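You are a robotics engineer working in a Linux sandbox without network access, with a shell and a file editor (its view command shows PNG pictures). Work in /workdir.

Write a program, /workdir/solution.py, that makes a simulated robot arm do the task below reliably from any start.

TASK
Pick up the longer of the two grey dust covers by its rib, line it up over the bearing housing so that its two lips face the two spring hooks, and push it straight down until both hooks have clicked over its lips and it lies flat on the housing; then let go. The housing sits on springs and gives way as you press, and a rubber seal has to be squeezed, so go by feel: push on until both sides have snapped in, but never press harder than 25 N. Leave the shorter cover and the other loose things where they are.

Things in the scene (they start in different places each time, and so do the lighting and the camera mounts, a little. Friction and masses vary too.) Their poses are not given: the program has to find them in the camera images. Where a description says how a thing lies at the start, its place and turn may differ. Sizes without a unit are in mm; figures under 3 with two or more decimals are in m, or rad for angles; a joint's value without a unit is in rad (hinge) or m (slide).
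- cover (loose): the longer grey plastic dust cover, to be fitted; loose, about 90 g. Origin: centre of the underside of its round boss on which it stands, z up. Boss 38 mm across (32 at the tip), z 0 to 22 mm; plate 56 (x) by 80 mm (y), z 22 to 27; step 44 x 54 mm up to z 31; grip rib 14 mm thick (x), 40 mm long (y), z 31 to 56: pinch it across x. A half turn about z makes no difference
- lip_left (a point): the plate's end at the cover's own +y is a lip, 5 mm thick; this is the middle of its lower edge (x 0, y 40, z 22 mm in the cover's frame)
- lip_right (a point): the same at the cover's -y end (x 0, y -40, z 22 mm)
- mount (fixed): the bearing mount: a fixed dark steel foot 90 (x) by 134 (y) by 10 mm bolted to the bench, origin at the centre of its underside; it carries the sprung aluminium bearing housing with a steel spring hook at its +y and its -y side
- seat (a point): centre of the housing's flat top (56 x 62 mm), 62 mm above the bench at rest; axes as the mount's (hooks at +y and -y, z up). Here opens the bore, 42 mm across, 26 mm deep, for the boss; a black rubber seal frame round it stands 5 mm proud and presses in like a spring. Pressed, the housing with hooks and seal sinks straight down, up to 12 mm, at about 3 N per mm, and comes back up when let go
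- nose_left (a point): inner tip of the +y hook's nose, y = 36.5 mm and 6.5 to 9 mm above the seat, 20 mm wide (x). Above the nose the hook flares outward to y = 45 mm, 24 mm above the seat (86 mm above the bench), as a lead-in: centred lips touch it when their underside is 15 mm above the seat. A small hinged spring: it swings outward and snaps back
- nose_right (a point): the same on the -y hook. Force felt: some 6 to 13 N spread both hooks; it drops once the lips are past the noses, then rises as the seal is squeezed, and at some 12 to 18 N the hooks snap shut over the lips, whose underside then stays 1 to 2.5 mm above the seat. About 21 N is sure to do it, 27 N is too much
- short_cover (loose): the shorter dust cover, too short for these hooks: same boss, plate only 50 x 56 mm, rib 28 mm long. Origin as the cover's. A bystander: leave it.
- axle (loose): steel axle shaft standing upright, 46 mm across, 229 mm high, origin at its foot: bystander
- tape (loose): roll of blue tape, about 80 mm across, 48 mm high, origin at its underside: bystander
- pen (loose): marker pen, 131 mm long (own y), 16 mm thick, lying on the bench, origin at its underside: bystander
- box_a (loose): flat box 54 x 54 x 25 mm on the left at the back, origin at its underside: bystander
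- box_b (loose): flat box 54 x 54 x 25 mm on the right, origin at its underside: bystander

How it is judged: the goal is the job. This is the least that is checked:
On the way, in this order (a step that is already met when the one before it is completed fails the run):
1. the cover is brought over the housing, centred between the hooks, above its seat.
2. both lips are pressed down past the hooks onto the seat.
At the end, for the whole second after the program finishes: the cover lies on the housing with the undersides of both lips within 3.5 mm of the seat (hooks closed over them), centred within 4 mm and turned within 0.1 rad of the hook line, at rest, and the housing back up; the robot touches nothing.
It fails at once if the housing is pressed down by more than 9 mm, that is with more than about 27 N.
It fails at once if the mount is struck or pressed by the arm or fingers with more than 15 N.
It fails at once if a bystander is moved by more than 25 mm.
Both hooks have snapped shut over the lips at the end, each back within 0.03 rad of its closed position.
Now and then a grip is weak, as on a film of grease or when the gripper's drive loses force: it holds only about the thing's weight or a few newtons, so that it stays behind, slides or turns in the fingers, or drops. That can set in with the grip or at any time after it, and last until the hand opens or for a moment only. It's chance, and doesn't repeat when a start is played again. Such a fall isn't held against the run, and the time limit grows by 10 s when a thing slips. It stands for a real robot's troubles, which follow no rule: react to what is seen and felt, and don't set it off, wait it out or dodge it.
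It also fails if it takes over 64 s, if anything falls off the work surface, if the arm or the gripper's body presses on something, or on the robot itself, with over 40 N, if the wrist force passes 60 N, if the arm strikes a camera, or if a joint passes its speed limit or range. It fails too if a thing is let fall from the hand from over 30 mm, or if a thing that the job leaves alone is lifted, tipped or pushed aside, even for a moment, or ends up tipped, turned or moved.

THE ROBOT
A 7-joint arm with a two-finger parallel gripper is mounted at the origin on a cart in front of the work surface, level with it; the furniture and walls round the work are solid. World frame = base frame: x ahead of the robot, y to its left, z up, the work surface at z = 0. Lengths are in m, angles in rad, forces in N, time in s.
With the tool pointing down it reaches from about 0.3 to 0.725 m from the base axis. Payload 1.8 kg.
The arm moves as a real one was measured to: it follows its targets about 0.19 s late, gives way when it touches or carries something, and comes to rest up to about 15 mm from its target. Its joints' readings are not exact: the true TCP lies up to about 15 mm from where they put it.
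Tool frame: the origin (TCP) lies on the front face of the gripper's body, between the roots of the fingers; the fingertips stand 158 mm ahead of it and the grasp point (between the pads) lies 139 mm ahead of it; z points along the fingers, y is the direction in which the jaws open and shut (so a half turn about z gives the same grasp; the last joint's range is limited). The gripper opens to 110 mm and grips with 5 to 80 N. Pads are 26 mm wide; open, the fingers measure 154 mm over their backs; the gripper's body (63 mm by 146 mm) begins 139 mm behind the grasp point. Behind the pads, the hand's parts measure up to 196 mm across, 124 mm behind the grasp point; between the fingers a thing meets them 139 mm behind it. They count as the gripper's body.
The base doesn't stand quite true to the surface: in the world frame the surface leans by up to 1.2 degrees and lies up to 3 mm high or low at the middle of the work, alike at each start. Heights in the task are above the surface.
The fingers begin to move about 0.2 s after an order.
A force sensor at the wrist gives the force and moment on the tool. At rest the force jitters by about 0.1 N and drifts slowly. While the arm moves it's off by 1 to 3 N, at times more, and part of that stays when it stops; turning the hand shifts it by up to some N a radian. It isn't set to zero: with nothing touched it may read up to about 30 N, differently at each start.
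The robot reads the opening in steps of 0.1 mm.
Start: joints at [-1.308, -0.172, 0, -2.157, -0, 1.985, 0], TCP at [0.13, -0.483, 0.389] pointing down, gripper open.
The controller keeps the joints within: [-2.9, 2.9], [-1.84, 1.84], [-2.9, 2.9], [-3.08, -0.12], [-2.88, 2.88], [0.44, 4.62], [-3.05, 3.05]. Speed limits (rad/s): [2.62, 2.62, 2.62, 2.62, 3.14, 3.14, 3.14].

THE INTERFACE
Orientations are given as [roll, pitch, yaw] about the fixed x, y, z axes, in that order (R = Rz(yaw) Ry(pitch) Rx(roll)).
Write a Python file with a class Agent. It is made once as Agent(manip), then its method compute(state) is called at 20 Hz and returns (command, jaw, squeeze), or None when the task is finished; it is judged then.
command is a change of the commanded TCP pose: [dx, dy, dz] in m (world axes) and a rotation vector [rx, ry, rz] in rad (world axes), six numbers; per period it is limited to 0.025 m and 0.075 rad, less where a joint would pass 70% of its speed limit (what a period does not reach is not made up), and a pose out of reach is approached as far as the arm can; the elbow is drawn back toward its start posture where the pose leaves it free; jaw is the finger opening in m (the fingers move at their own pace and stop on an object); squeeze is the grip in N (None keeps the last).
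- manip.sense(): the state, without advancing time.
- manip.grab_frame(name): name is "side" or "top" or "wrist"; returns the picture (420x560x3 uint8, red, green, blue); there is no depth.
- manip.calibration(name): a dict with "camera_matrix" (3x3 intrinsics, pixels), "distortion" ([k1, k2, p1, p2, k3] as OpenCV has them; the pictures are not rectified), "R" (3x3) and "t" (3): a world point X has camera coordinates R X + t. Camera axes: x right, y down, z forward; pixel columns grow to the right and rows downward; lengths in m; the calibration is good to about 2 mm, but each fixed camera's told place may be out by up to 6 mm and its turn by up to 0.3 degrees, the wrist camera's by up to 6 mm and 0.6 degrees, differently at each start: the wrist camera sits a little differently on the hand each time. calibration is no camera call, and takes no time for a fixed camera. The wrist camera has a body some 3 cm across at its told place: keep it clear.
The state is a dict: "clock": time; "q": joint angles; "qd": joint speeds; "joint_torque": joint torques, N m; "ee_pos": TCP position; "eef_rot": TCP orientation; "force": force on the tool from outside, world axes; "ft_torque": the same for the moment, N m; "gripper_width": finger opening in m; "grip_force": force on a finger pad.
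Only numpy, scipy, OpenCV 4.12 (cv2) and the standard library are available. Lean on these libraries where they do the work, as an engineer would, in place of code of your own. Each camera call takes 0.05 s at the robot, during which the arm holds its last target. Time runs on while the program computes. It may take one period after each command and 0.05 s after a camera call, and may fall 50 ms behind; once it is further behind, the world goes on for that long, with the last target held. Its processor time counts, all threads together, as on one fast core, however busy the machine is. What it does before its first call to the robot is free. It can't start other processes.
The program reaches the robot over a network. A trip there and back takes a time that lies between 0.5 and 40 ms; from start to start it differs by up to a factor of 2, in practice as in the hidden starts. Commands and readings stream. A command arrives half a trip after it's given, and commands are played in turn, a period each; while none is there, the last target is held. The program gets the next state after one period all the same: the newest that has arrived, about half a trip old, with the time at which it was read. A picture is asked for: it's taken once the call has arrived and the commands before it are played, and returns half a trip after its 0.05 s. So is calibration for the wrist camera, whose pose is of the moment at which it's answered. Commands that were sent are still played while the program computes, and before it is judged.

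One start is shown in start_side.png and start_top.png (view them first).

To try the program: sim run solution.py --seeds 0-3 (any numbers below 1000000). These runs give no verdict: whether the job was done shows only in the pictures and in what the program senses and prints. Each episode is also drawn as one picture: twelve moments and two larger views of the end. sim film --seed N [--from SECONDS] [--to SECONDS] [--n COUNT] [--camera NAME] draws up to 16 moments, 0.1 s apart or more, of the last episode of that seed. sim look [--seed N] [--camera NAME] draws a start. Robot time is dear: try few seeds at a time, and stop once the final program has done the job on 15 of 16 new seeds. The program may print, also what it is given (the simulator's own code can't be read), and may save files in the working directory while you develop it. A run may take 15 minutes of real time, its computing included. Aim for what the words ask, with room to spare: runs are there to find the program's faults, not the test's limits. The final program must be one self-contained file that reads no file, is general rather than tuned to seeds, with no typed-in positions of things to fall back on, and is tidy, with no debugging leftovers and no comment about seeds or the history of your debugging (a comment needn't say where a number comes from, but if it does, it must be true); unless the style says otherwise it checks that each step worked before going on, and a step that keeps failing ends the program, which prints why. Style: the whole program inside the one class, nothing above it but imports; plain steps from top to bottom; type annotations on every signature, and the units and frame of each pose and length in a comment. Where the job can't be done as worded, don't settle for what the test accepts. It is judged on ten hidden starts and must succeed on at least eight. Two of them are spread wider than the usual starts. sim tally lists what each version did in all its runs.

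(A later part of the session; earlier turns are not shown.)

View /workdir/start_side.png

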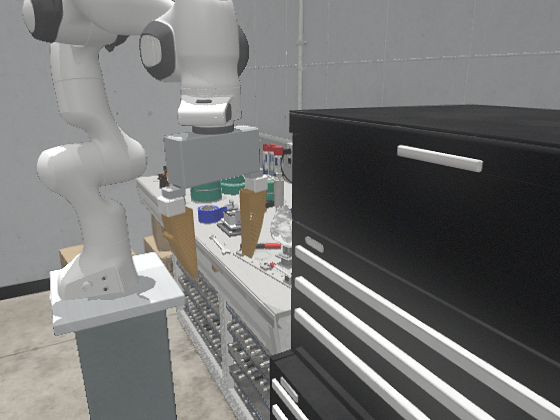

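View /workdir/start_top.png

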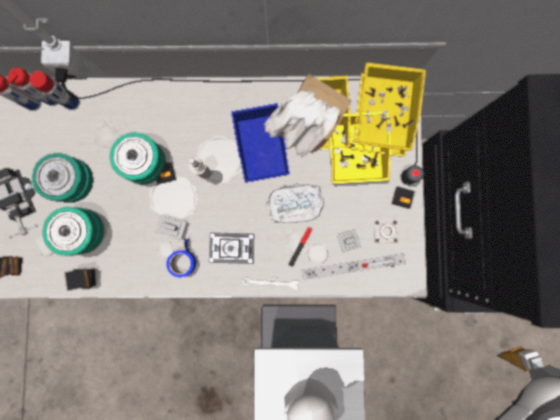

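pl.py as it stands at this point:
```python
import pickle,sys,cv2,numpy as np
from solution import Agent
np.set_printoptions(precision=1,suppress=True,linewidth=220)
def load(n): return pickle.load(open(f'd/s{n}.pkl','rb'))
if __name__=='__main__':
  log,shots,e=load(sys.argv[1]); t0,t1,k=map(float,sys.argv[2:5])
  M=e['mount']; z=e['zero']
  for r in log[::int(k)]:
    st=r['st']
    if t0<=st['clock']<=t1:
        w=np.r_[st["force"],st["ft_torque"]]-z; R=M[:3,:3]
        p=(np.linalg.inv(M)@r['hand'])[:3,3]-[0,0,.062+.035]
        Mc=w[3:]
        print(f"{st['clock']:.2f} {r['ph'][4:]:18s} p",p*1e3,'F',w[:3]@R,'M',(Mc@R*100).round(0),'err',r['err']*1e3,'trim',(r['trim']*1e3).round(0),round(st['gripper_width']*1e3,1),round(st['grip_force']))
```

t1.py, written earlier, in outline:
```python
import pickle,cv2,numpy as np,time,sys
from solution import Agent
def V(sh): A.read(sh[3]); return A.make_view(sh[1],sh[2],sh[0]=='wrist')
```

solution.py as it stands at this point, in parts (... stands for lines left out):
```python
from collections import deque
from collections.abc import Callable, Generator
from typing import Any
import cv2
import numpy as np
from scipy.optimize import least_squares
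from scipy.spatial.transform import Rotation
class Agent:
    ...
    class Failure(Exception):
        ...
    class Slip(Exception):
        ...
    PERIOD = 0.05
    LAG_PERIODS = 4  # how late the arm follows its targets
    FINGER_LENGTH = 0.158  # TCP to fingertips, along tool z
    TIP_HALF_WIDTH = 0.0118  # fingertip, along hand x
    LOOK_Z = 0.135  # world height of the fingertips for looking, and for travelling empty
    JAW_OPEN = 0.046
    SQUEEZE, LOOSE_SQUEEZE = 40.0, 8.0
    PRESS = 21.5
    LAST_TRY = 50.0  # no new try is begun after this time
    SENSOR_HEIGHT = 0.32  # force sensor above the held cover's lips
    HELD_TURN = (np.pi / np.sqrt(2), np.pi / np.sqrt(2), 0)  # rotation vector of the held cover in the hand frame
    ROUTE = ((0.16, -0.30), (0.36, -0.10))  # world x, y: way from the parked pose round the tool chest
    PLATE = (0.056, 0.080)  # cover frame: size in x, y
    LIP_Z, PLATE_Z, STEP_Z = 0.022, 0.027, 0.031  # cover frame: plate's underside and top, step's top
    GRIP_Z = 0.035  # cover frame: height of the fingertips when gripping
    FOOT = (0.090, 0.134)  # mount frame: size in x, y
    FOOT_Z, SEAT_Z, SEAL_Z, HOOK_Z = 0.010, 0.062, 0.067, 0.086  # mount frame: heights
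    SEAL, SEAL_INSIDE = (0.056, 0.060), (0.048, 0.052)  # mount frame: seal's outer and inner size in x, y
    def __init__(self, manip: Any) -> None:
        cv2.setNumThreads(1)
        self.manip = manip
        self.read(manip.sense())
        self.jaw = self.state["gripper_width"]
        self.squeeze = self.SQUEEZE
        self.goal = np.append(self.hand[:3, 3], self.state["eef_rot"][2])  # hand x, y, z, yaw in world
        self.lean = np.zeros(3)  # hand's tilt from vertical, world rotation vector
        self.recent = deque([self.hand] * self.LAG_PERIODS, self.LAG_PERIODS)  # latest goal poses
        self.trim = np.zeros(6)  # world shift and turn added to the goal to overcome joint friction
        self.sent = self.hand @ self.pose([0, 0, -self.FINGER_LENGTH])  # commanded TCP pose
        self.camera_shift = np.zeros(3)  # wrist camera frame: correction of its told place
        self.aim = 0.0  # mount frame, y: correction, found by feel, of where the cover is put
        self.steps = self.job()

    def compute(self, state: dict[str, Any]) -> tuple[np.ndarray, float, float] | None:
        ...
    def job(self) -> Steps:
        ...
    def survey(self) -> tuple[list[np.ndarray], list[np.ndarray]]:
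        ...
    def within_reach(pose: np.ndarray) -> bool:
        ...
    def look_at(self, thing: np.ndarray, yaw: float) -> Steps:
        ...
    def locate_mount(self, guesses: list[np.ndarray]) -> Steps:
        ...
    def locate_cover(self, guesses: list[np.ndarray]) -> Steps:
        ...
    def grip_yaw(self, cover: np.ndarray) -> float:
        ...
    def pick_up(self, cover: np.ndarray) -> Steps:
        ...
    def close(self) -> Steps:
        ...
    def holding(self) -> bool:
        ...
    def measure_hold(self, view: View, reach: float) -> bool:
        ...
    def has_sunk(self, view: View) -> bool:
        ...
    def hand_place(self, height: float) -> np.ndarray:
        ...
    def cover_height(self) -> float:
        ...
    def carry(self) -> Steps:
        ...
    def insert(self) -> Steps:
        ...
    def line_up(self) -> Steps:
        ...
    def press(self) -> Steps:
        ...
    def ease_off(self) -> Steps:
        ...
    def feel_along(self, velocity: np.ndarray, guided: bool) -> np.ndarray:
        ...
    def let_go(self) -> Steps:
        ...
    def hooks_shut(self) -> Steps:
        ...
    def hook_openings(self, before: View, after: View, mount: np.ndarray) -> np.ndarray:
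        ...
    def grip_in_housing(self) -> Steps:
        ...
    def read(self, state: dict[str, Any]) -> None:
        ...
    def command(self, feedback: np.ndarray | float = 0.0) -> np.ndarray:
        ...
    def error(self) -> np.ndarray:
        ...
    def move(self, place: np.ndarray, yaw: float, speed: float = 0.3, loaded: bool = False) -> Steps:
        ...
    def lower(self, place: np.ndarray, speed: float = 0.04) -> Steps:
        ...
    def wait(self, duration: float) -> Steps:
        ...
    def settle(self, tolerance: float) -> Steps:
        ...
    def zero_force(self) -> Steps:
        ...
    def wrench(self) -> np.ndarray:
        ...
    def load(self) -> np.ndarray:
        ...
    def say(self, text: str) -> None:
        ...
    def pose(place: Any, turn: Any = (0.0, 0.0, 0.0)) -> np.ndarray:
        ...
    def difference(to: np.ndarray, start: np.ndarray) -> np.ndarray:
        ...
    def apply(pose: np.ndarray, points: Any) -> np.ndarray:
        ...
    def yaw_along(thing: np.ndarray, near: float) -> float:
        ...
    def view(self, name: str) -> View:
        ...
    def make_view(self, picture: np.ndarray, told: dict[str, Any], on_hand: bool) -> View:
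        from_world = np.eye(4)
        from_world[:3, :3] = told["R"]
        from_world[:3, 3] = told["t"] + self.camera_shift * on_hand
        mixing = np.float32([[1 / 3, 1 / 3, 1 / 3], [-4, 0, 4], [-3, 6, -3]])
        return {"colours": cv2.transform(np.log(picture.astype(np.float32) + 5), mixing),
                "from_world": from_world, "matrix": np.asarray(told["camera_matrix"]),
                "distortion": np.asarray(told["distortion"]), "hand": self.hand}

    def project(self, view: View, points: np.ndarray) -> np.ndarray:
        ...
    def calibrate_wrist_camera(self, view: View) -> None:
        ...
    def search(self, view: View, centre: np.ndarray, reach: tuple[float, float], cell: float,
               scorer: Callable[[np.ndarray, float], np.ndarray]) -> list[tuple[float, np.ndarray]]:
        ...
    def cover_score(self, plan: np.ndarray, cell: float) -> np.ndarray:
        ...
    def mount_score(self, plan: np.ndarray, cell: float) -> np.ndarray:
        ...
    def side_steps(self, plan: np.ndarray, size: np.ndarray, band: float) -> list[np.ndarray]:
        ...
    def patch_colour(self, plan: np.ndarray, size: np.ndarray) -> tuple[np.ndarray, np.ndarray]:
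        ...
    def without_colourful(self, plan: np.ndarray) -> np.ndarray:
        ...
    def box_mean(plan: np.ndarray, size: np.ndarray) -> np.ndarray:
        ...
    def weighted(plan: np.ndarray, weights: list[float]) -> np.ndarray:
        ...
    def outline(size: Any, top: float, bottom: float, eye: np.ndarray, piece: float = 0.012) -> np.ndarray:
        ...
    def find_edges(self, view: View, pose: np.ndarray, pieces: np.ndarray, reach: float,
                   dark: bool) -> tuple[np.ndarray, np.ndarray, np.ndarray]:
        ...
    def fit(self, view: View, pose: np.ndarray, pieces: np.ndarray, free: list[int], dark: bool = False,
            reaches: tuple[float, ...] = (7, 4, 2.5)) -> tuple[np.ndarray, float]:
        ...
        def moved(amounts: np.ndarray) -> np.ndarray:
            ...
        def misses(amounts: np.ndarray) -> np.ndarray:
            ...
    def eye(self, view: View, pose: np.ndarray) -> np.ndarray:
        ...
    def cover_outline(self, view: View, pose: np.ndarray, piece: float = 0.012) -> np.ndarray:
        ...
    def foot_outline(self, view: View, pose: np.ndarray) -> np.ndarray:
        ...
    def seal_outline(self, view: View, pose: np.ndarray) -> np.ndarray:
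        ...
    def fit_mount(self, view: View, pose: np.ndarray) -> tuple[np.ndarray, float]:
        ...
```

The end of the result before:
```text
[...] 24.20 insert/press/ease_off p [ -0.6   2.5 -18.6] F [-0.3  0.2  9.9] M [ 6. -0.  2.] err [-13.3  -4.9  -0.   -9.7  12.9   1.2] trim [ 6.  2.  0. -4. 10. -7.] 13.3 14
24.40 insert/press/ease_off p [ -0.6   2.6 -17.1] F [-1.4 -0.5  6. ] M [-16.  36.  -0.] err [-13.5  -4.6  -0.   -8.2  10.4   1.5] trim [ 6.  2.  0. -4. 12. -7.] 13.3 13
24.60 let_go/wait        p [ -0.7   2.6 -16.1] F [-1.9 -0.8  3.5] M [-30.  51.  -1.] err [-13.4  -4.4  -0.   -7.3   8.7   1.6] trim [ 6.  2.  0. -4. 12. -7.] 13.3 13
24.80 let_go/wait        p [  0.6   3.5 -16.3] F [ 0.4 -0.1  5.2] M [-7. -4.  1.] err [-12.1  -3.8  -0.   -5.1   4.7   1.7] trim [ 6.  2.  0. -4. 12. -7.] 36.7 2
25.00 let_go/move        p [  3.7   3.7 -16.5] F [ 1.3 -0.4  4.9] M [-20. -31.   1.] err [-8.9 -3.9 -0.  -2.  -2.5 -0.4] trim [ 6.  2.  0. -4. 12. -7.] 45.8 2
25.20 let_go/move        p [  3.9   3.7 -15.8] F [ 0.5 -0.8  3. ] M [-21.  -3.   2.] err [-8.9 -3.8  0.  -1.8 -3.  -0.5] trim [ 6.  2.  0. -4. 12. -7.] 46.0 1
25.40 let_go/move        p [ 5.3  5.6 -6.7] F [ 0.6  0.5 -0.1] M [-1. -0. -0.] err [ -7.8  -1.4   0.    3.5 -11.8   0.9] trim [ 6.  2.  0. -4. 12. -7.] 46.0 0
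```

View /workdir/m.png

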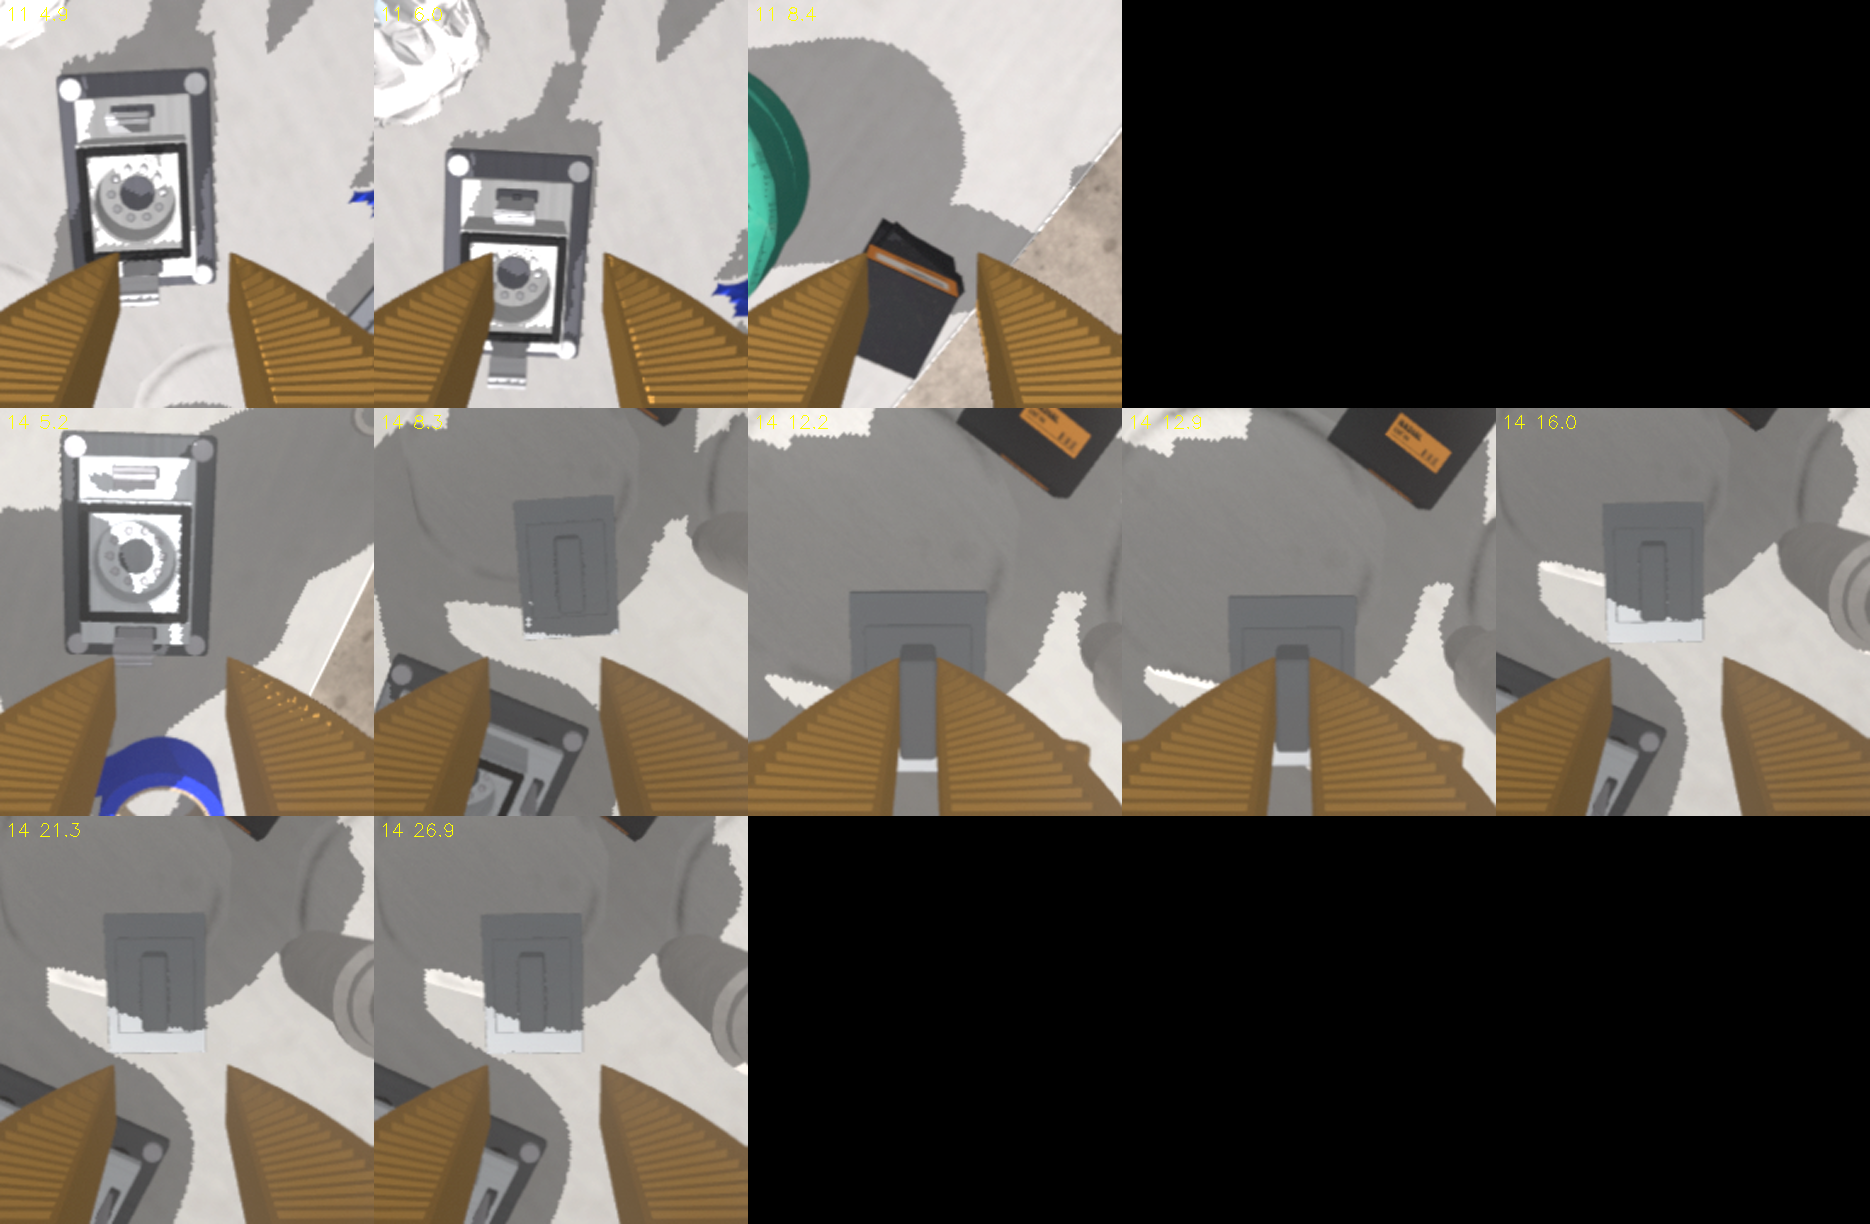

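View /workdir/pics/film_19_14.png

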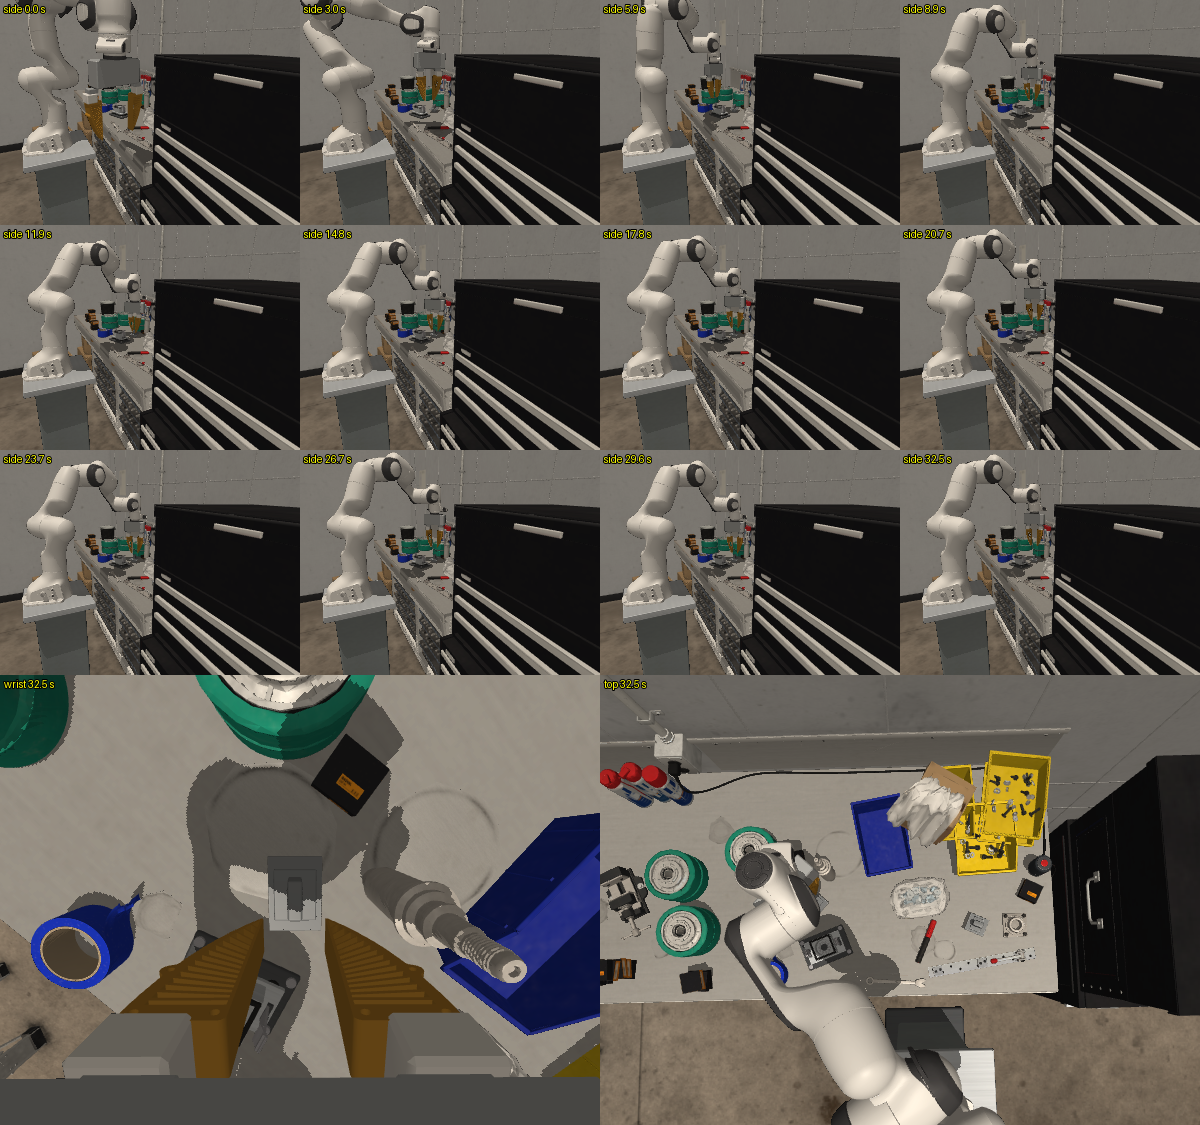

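```bash
cd /workdir; sim tally | tail -4; python3 - <<'E'
from pl import *
im=[cv2.resize(cv2.imread(f'top/{i}.png')[135:215,165:250],None,fx=2.8,fy=2.8,interpolation=cv2.INTER_CUBIC) for i in range(40)]
cv2.imwrite('m.png',np.vstack([np.hstack(im[i:i+8]) for i in range(0,40,8)]))
s=load(14)[1]
im=[s[3][1],s[6][1],load(8)[1][2][1],load(2)[1][2][1]]
im=[cv2.resize(np.ascontiguousarray(i[...,::-1]),None,fx=1.6,fy=1.6) for i in im]
cv2.imwrite('m2.png',np.vstack([np.hstack(im[:2]),np.hstack(im[2:])]))
E
```

View /workdir/m.png

View /workdir/m2.png

```text
version 5, dev.py: 6 runs, on seeds 3-8; peak wrist force 21 N, highest fall 0 mm, largest shift of a thing to be left alone 0 mm
version 6, dev.py: 1 runs, on seeds 8; peak wrist force 4 N, highest fall 0 mm, largest shift of a thing to be left alone 0 mm
version 7, dev.py: 6 runs, on seeds 2,4,8-9,11,14; peak wrist force 20 N, highest fall 0 mm, largest shift of a thing to be left alone 6 mm
The program as it stands hasn't run.
```

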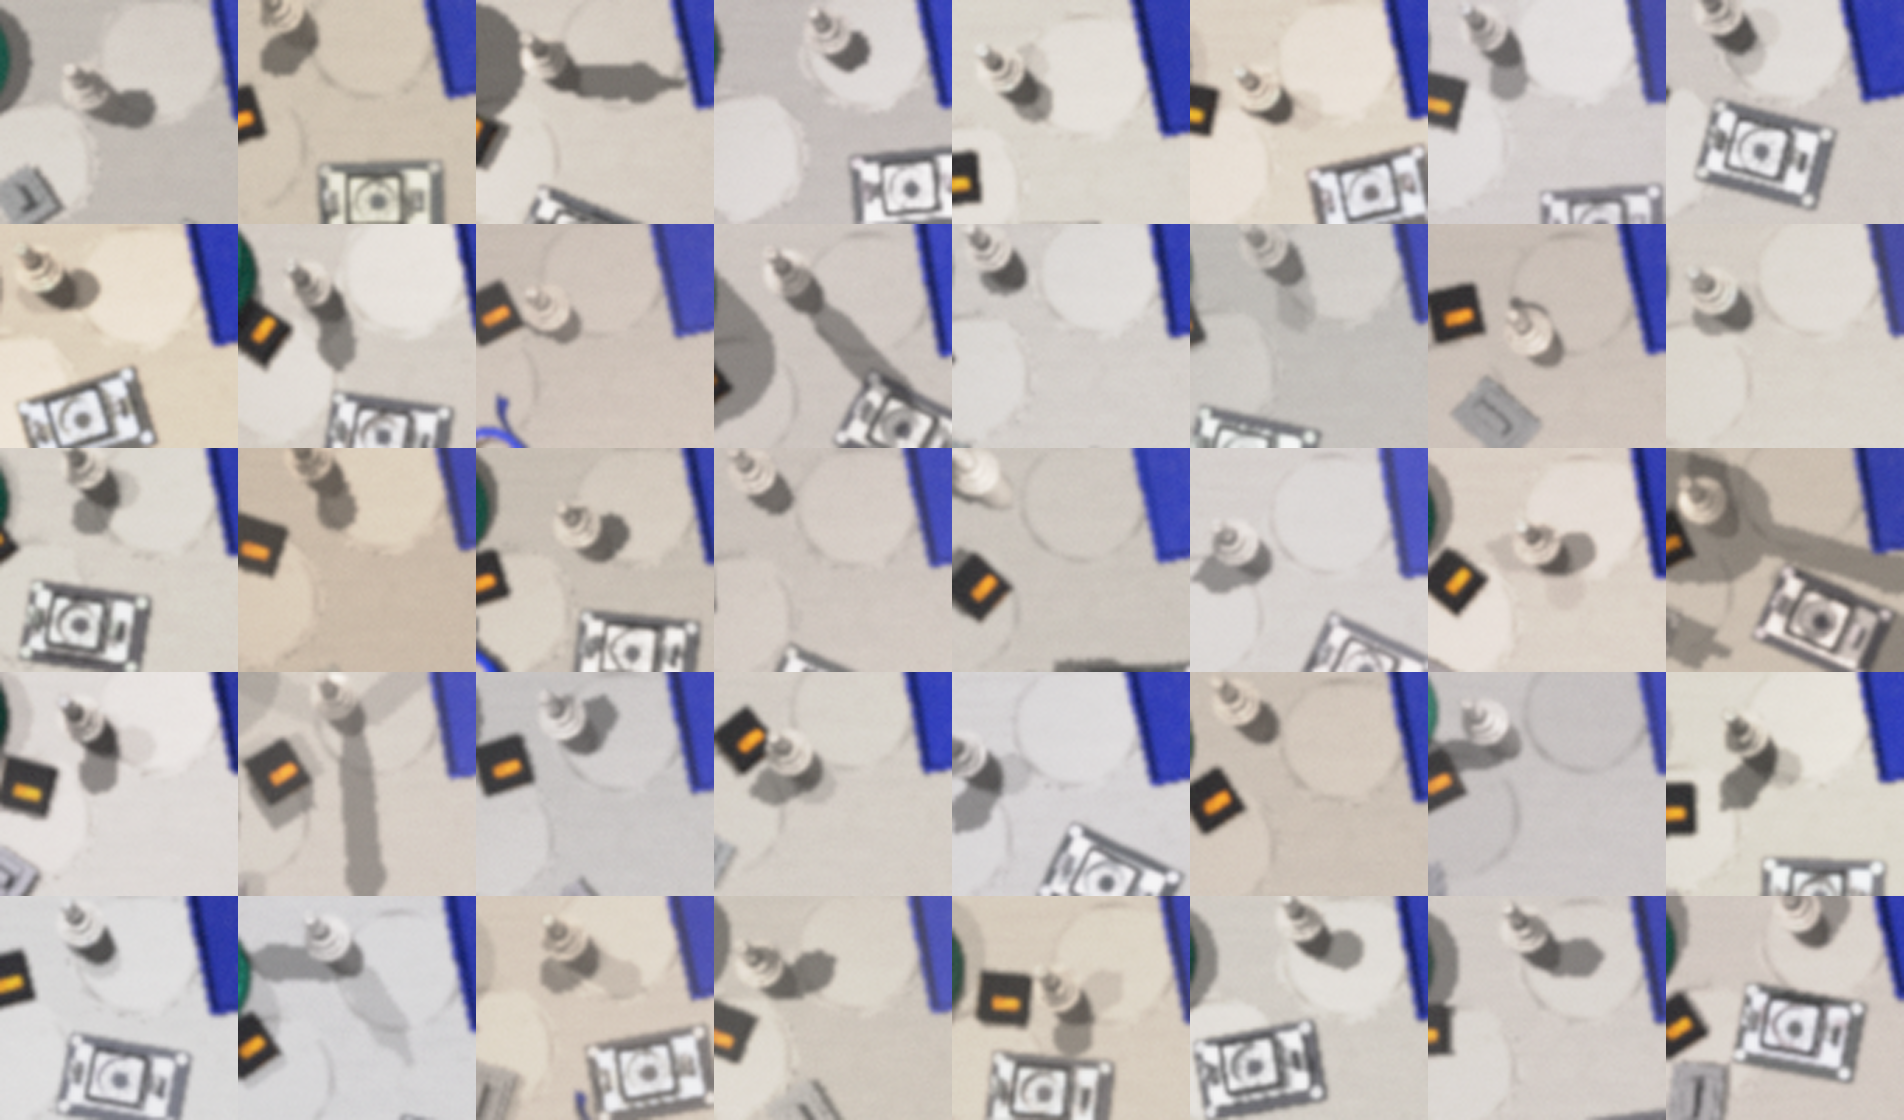

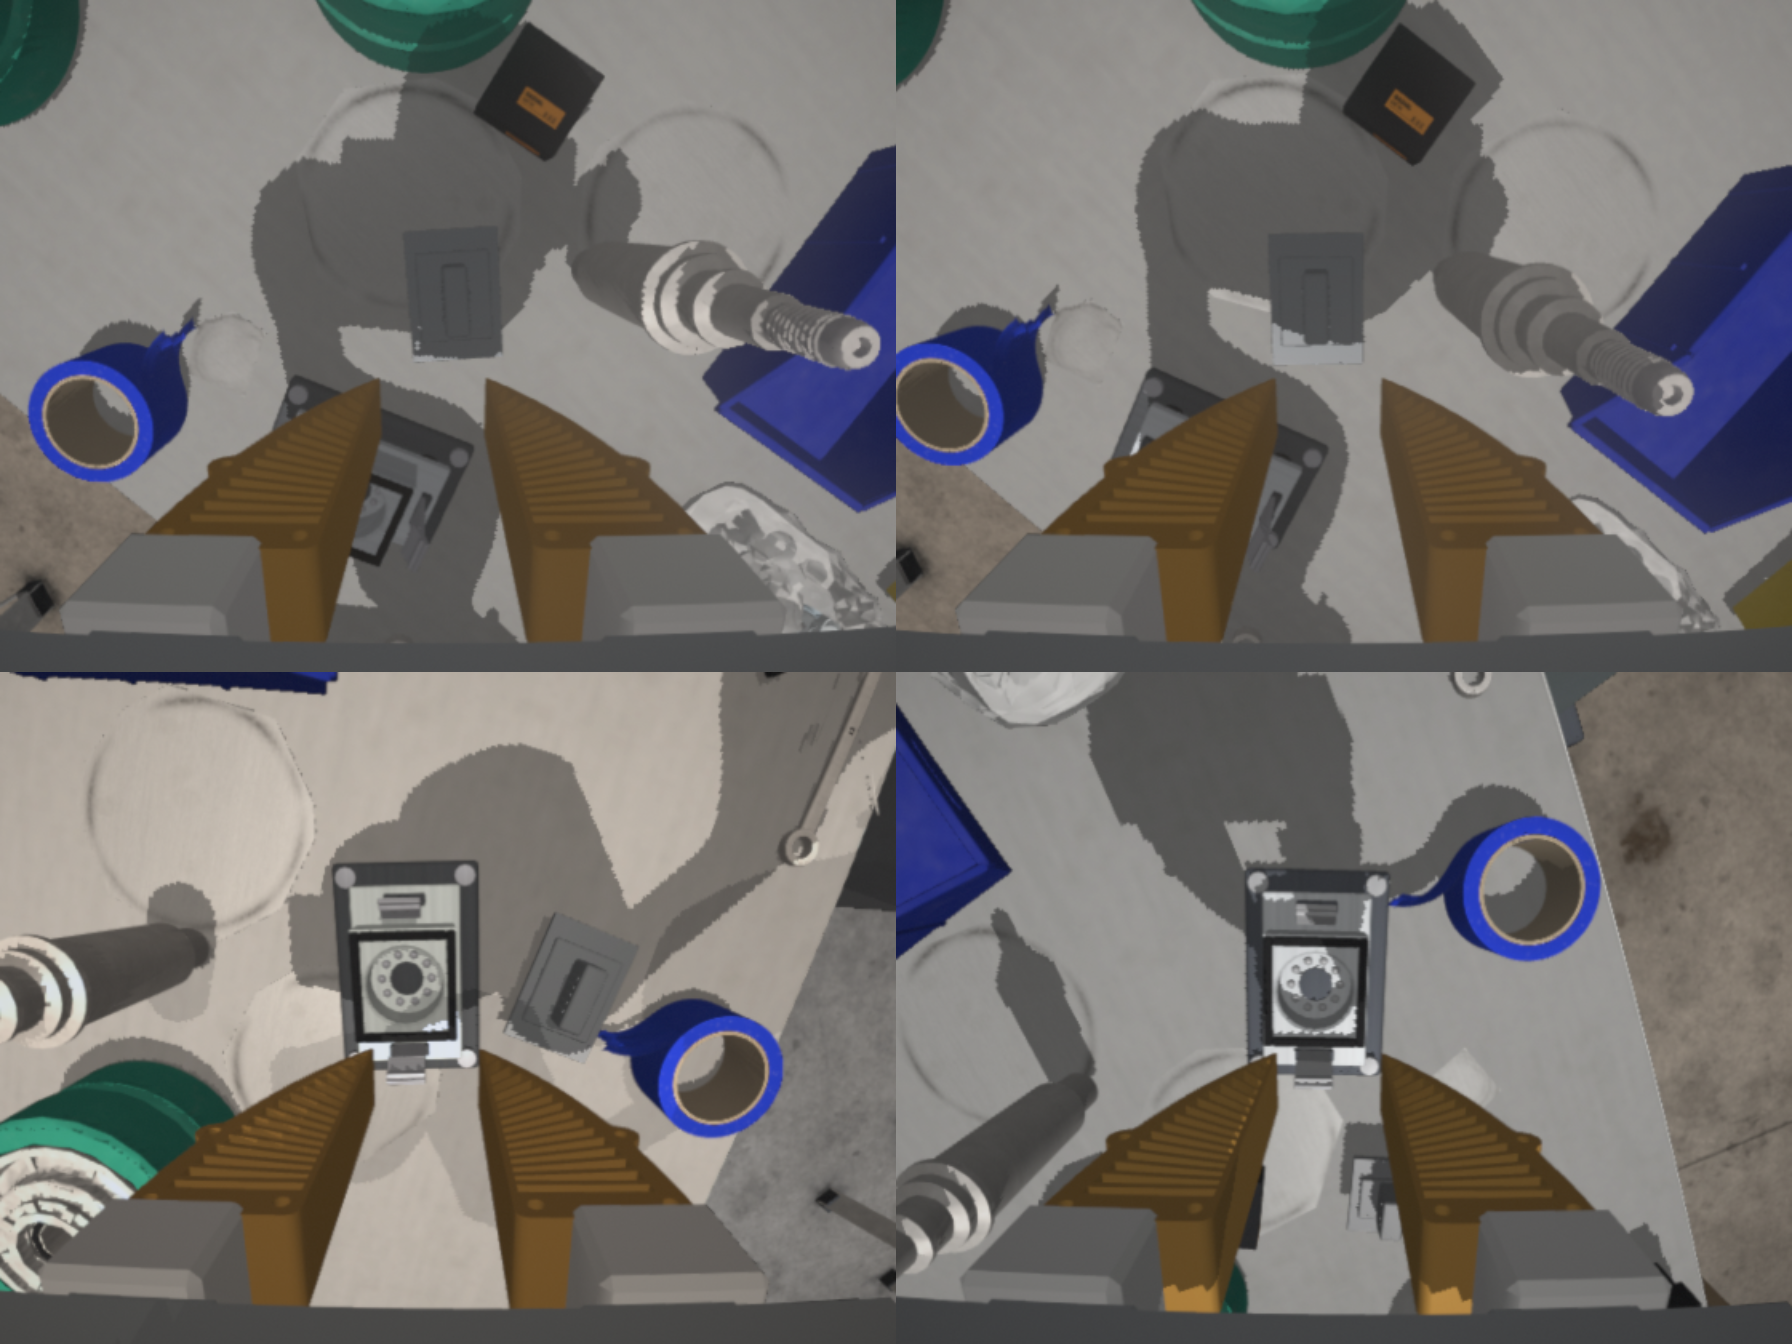

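```bash
cd /workdir; cat > t7.py <<'E'
from pl import *
np.set_printoptions(precision=4)
import t1
A=t1.A
log,sh,e=load(14); A.camera_shift=e['camera_shift']; o=[]
up=e['mount'][:3,2]
for s,px in ((sh[3],(860/1.6,347/1.6)),(sh[6],((1671-896)/1.6,392/1.6))):
    v=t1.V(s); W=np.linalg.inv(v['from_world']); u=cv2.undistortPoints(np.float32([[px]]),v['matrix'],v['distortion'])[0,0]
    d=W[:3,:3]@[*u,1]; top=W[:3,3]+d*(.231-W[2,3])/d[2]; base=top-.229*up; print(base,top)
    side=np.cross(up,base-W[:3,3]); side/=np.linalg.norm(side)
    r,z=np.meshgrid(np.arange(-.04,.04,.00025),np.arange(.24,-.02,-.00025))
    im=cv2.remap(s[1],np.float32(A.project(v,base+r[...,None]*side+z[...,None]*up)),None,cv2.INTER_CUBIC)[...,::-1].copy()
    for k in range(0,320,40): cv2.line(im,(k,0),(k,1040),(0,0,255),1)
    for k in range(0,1040,80): cv2.putText(im,str(240-k//4),(0,k+4),0,.4,(0,255,255))
    o.append(im)
cv2.imwrite('m.png',np.hstack(o))
E
python3 t7.py
```

View /workdir/m.png

```text
[0.6702 0.2815 0.0022] [0.6611 0.2869 0.231 ]
[0.669  0.2822 0.0022] [0.6598 0.2876 0.231 ]
```

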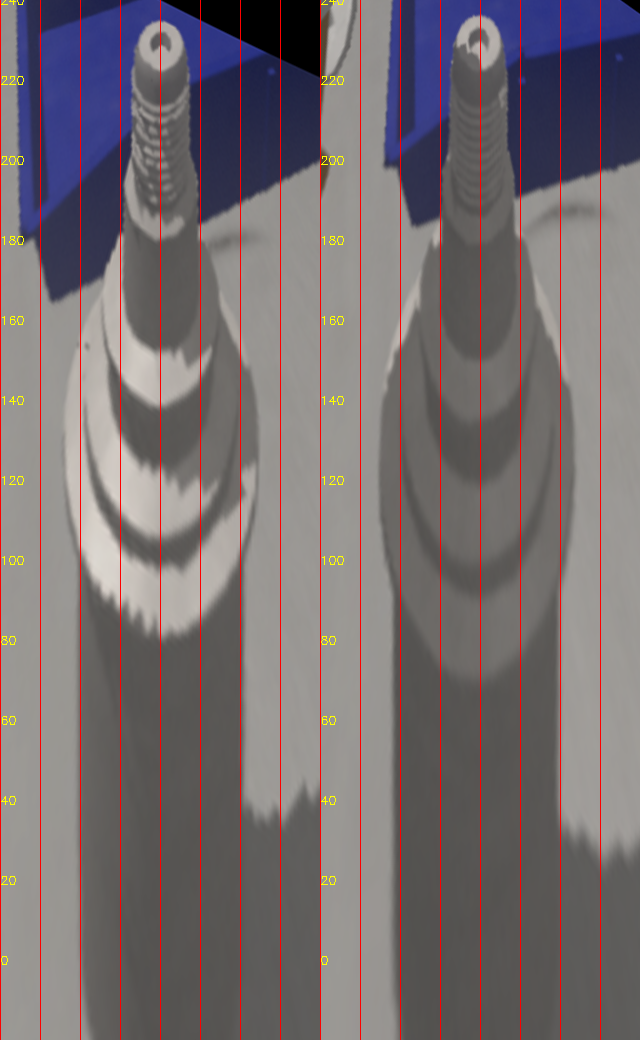

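```bash
cd /workdir; cat > t8.py <<'E'
from pl import *
import time
np.set_printoptions(precision=3)
import t1
A=t1.A
def score(v,feet,up):
    prof=np.array([(z,.02) for z in np.arange(0.005,.095,.012)]+[(.115,.0235),(.135,.0235),(.19,.0095),(.205,.007),(.22,.007)])
    side=np.cross(up,feet-A.eye(v,np.eye(4))); side/=np.linalg.norm(side,axis=1,keepdims=True)
    r=np.array([1,-1])[:,None,None]*(prof[:,1]+np.array([-.003,.003])[:,None])   # side, in/out, height
    pts=feet[:,None,None,None]+r[...,None]*side[:,None,None,None]+prof[:,:1]*up
    c=cv2.remap(v['colours'],np.float32(A.project(v,pts)).reshape(len(feet),-1,2),None,cv2.INTER_LINEAR,borderValue=(0,-9,0)).reshape(*pts.shape)
    hidden=(c[...,1].min(2)<-2.2)
    d=np.abs(c[:,:,0,:,0]-c[:,:,1,:,0]); ev=d/(d+.06)
    grey=np.hypot(c[:,:,0,:,1]-np.median(v['colours'][::8,::8,1]),c[:,:,0,:,2]-np.median(v['colours'][::8,::8,2]))<.35
    smooth=np.exp(-np.abs(np.diff(c[:,:,0,:8,0],axis=-1)).mean((1,2))/.3)
    ev=np.where(hidden,.3,ev*grey)
    return np.sqrt(ev.mean(2).prod(1))*smooth
o=[]
for n in sys.argv[1:]:
    log,sh,e=load(n); A.camera_shift=e['camera_shift']; up=e['mount'][:3,2]
    for s in sh[2:4]:
        v=t1.V(s); c=v['hand'][:3,3]*[1,1,0]+.03*v['hand'][:3,0]*[1,1,0]
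        x,y=np.meshgrid(*[np.arange(-.19,.19,.003)]*2); k=np.hypot(x,y)>.06
        feet=c+np.stack([x[k],y[k],0*x[k]],1); t=time.time(); sc=score(v,feet,up); i=sc.argmax()
        near=(np.linalg.norm(feet-c,axis=1)<.125)&(np.linalg.norm(feet-feet[i],axis=1)>.02)
        print(n,sc[i].round(2),feet[i],np.linalg.norm(feet[i]-c).round(3),'near other',sc[near].max().round(2),len(feet),round(time.time()-t,2))
        im=np.ascontiguousarray(s[1][...,::-1])
        for j,col in ((i,(0,0,255)),(np.nonzero(near)[0][sc[near].argmax()],(0,255,0))):
            p=A.project(v,np.array([feet[j],feet[j]+.2*up])).astype(int); cv2.line(im,p[0],p[1],col,2)
        cv2.putText(im,f'{n} {sc[i]:.2f}',(5,25),0,.9,(0,255,255),2)
        o.append(cv2.resize(im,None,fx=.66,fy=.66))
while len(o)%5:o.append(o[0]*0)
cv2.imwrite('m.png',np.vstack([np.hstack(o[i:i+5]) for i in range(0,len(o),5)]))
E
python3 t8.py 0 1 2 3 4 5 6 7 8 9 11 14
```

View /workdir/m.png

```text
0 0.45 [0.4919 0.1387 0.    ] 0.062 near other 0.38 14871 0.54
0 0.56 [ 0.5034 -0.2311  0.    ] 0.091 near other 0.54 14871 0.46
1 0.49 [0.5365 0.2019 0.    ] 0.061 near other 0.44 14871 0.43
1 0.53 [ 0.5526 -0.0129  0.    ] 0.122 near other 0.47 14871 0.35
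2 0.61 [0.4567 0.2475 0.    ] 0.085 near other 0.57 14871 0.48
2 0.64 [ 0.5184 -0.2242  0.    ] 0.076 near other 0.61 14871 0.65
3 0.7 [0.7399 0.2971 0.    ] 0.204 near other 0.54 14871 0.39
3 0.5 [ 0.5605 -0.0146  0.    ] 0.099 near other 0.5 14871 0.43
4 0.57 [0.5193 0.2486 0.    ] 0.071 near other 0.51 14871 0.4
4 0.46 [0.2958 0.3781 0.    ] 0.222 near other 0.45 14871 0.41
5 0.44 [0.6851 0.3373 0.    ] 0.164 near other 0.4 14871 0.51
5 0.52 [ 0.5306 -0.0539  0.    ] 0.062 near other 0.45 14871 0.46
6 0.46 [0.5827 0.0982 0.    ] 0.15 near other 0.38 14871 0.45
6 0.45 [0.2612 0.2427 0.    ] 0.18 near other 0.4 14871 0.51
7 0.58 [0.7484 0.3187 0.    ] 0.155 near other 0.48 14871 0.63
7 0.52 [ 0.5415 -0.0113  0.    ] 0.081 near other 0.5 14871 0.5
8 0.7 [0.7358 0.3499 0.    ] 0.17 near other 0.54 14871 0.39
8 0.52 [0.3747 0.2712 0.    ] 0.102 near other 0.4 14871 0.37
9 0.59 [0.4434 0.3444 0.    ] 0.115 near other 0.48 14871 0.59
9 0.43 [0.4064 0.5638 0.    ] 0.087 near other 0.4 14871 0.49
11 0.59 [0.4857 0.1607 0.    ] 0.091 near other 0.57 14871 0.49
11 0.6 [0.5594 0.0478 0.    ] 0.129 near other 0.6 14871 0.52
14 0.61 [0.4738 0.2568 0.    ] 0.065 near other 0.55 14871 0.69
14 0.79 [0.6686 0.2842 0.    ] 0.114 near other 0.5 14871 0.53
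```

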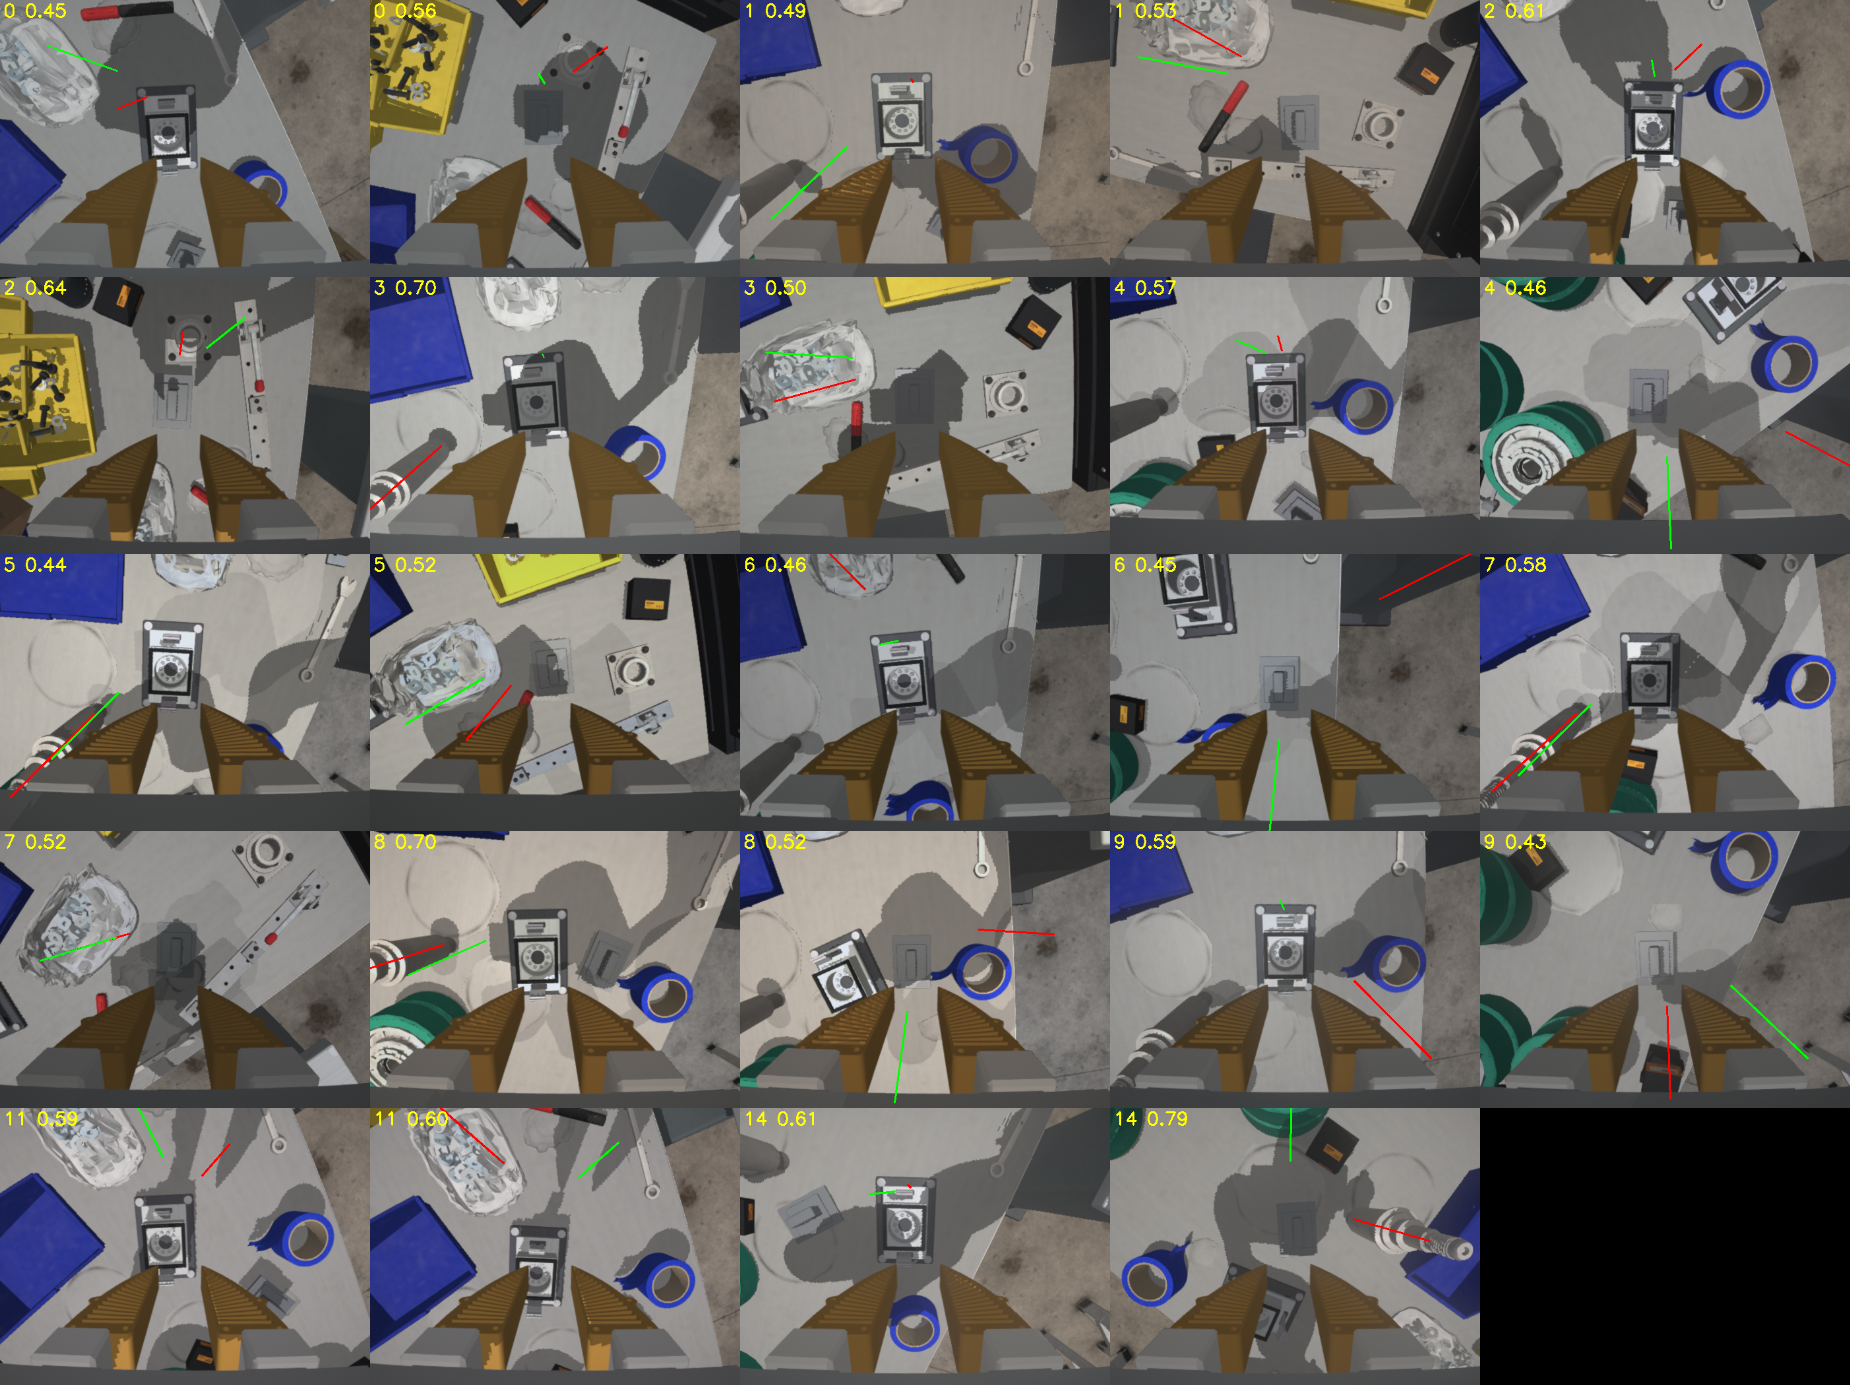

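```bash
cd /workdir; python3 - <<'E'
s=open('t8.py').read()
a=s.index("    d=np.abs");b=s.index("o=[]")
s=s[:a]+'''    d=c[:,:,1,:,0]-c[:,:,0,:,0]; d[...,8:]=np.abs(d[...,8:]); d=np.maximum(d,0); ev=d/(d+.05)
    grey=np.hypot(c[:,:,0,:,1]-np.median(v['colours'][::8,::8,1]),c[:,:,0,:,2]-np.median(v['colours'][::8,::8,2]))<.3
    shaft=np.ma.array(c[:,:,0,:8,0],mask=hidden[...,:8]).reshape(len(feet),-1)
    smooth=np.exp(-(shaft.std(1).filled(0)/.2)**2)
    ev=np.where(hidden,.3,ev*grey)
    return np.sqrt(ev.mean(2).prod(1))*smooth
'''+s[b:]
s=s.replace("near=(np.linalg.norm(feet-c,axis=1)<.125)&","h=(feet-c)@v['hand'][:3,:3]; near=(abs(h[:,0])<.065)&(abs(h[:,1])<.115)&(abs(h[:,1])>.06)&").replace("-.19,.19","-.22,.22")
open('t8.py','w').write(s)
E
python3 t8.py 0 1 2 3 4 5 6 7 8 9 11 14
```

```text
0 0.39 [0.2879 0.1177 0.    ] 0.197 near other 0.31 20351 0.79
0 0.45 [ 0.5274 -0.1981  0.    ] 0.061 near other 0.29 20351 0.53
1 0.57 [0.7495 0.3489 0.    ] 0.234 near other 0.31 20351 0.53
1 0.52 [0.5646 0.0051 0.    ] 0.143 near other 0.36 20351 0.53
2 0.69 [0.7267 0.3315 0.    ] 0.219 near other 0.36 20351 0.8
2 0.51 [ 0.4794 -0.2302  0.    ] 0.091 near other 0.33 20351 0.72
3 0.72 [0.7429 0.3001 0.    ] 0.208 near other 0.31 20351 0.67
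3 0.48 [ 0.5725 -0.0206  0.    ] 0.1 near other 0.47 20351 0.8
4 0.37 [0.6333 0.3086 0.    ] 0.125 near other 0.35 20351 0.53
4 0.44 [0.5208 0.3001 0.    ] 0.22 near other 0.36 20351 0.53
5 0.44 [0.6851 0.3373 0.    ] 0.164 near other 0.34 20351 0.61
5 0.46 [ 0.4826 -0.0599  0.    ] 0.076 near other 0.43 20351 0.58
6 0.36 [0.5917 0.3082 0.    ] 0.122 near other 0.31 20351 0.54
6 0.38 [0.5312 0.4407 0.    ] 0.157 near other 0.32 20351 0.52
7 0.65 [0.7544 0.3217 0.    ] 0.161 near other 0.4 20351 0.57
7 0.46 [ 0.5625 -0.0053  0.    ] 0.102 near other 0.39 20351 0.54
8 0.71 [0.7358 0.3529 0.    ] 0.171 near other 0.44 20351 0.55
8 0.39 [0.6027 0.4392 0.    ] 0.19 near other 0.32 20351 0.5
9 0.47 [0.7074 0.3534 0.    ] 0.181 near other 0.31 20351 0.5
9 0.38 [0.3314 0.5128 0.    ] 0.118 near other 0.34 20351 0.53
11 0.47 [0.4827 0.1037 0.    ] 0.136 near other 0.3 20351 0.58
11 0.54 [0.4574 0.0598 0.    ] 0.14 near other 0.34 20351 0.56
14 0.42 [0.4738 0.2568 0.    ] 0.065 near other 0.34 20351 0.69
14 0.79 [0.6716 0.2812 0.    ] 0.118 near other 0.37 20351 0.57
```

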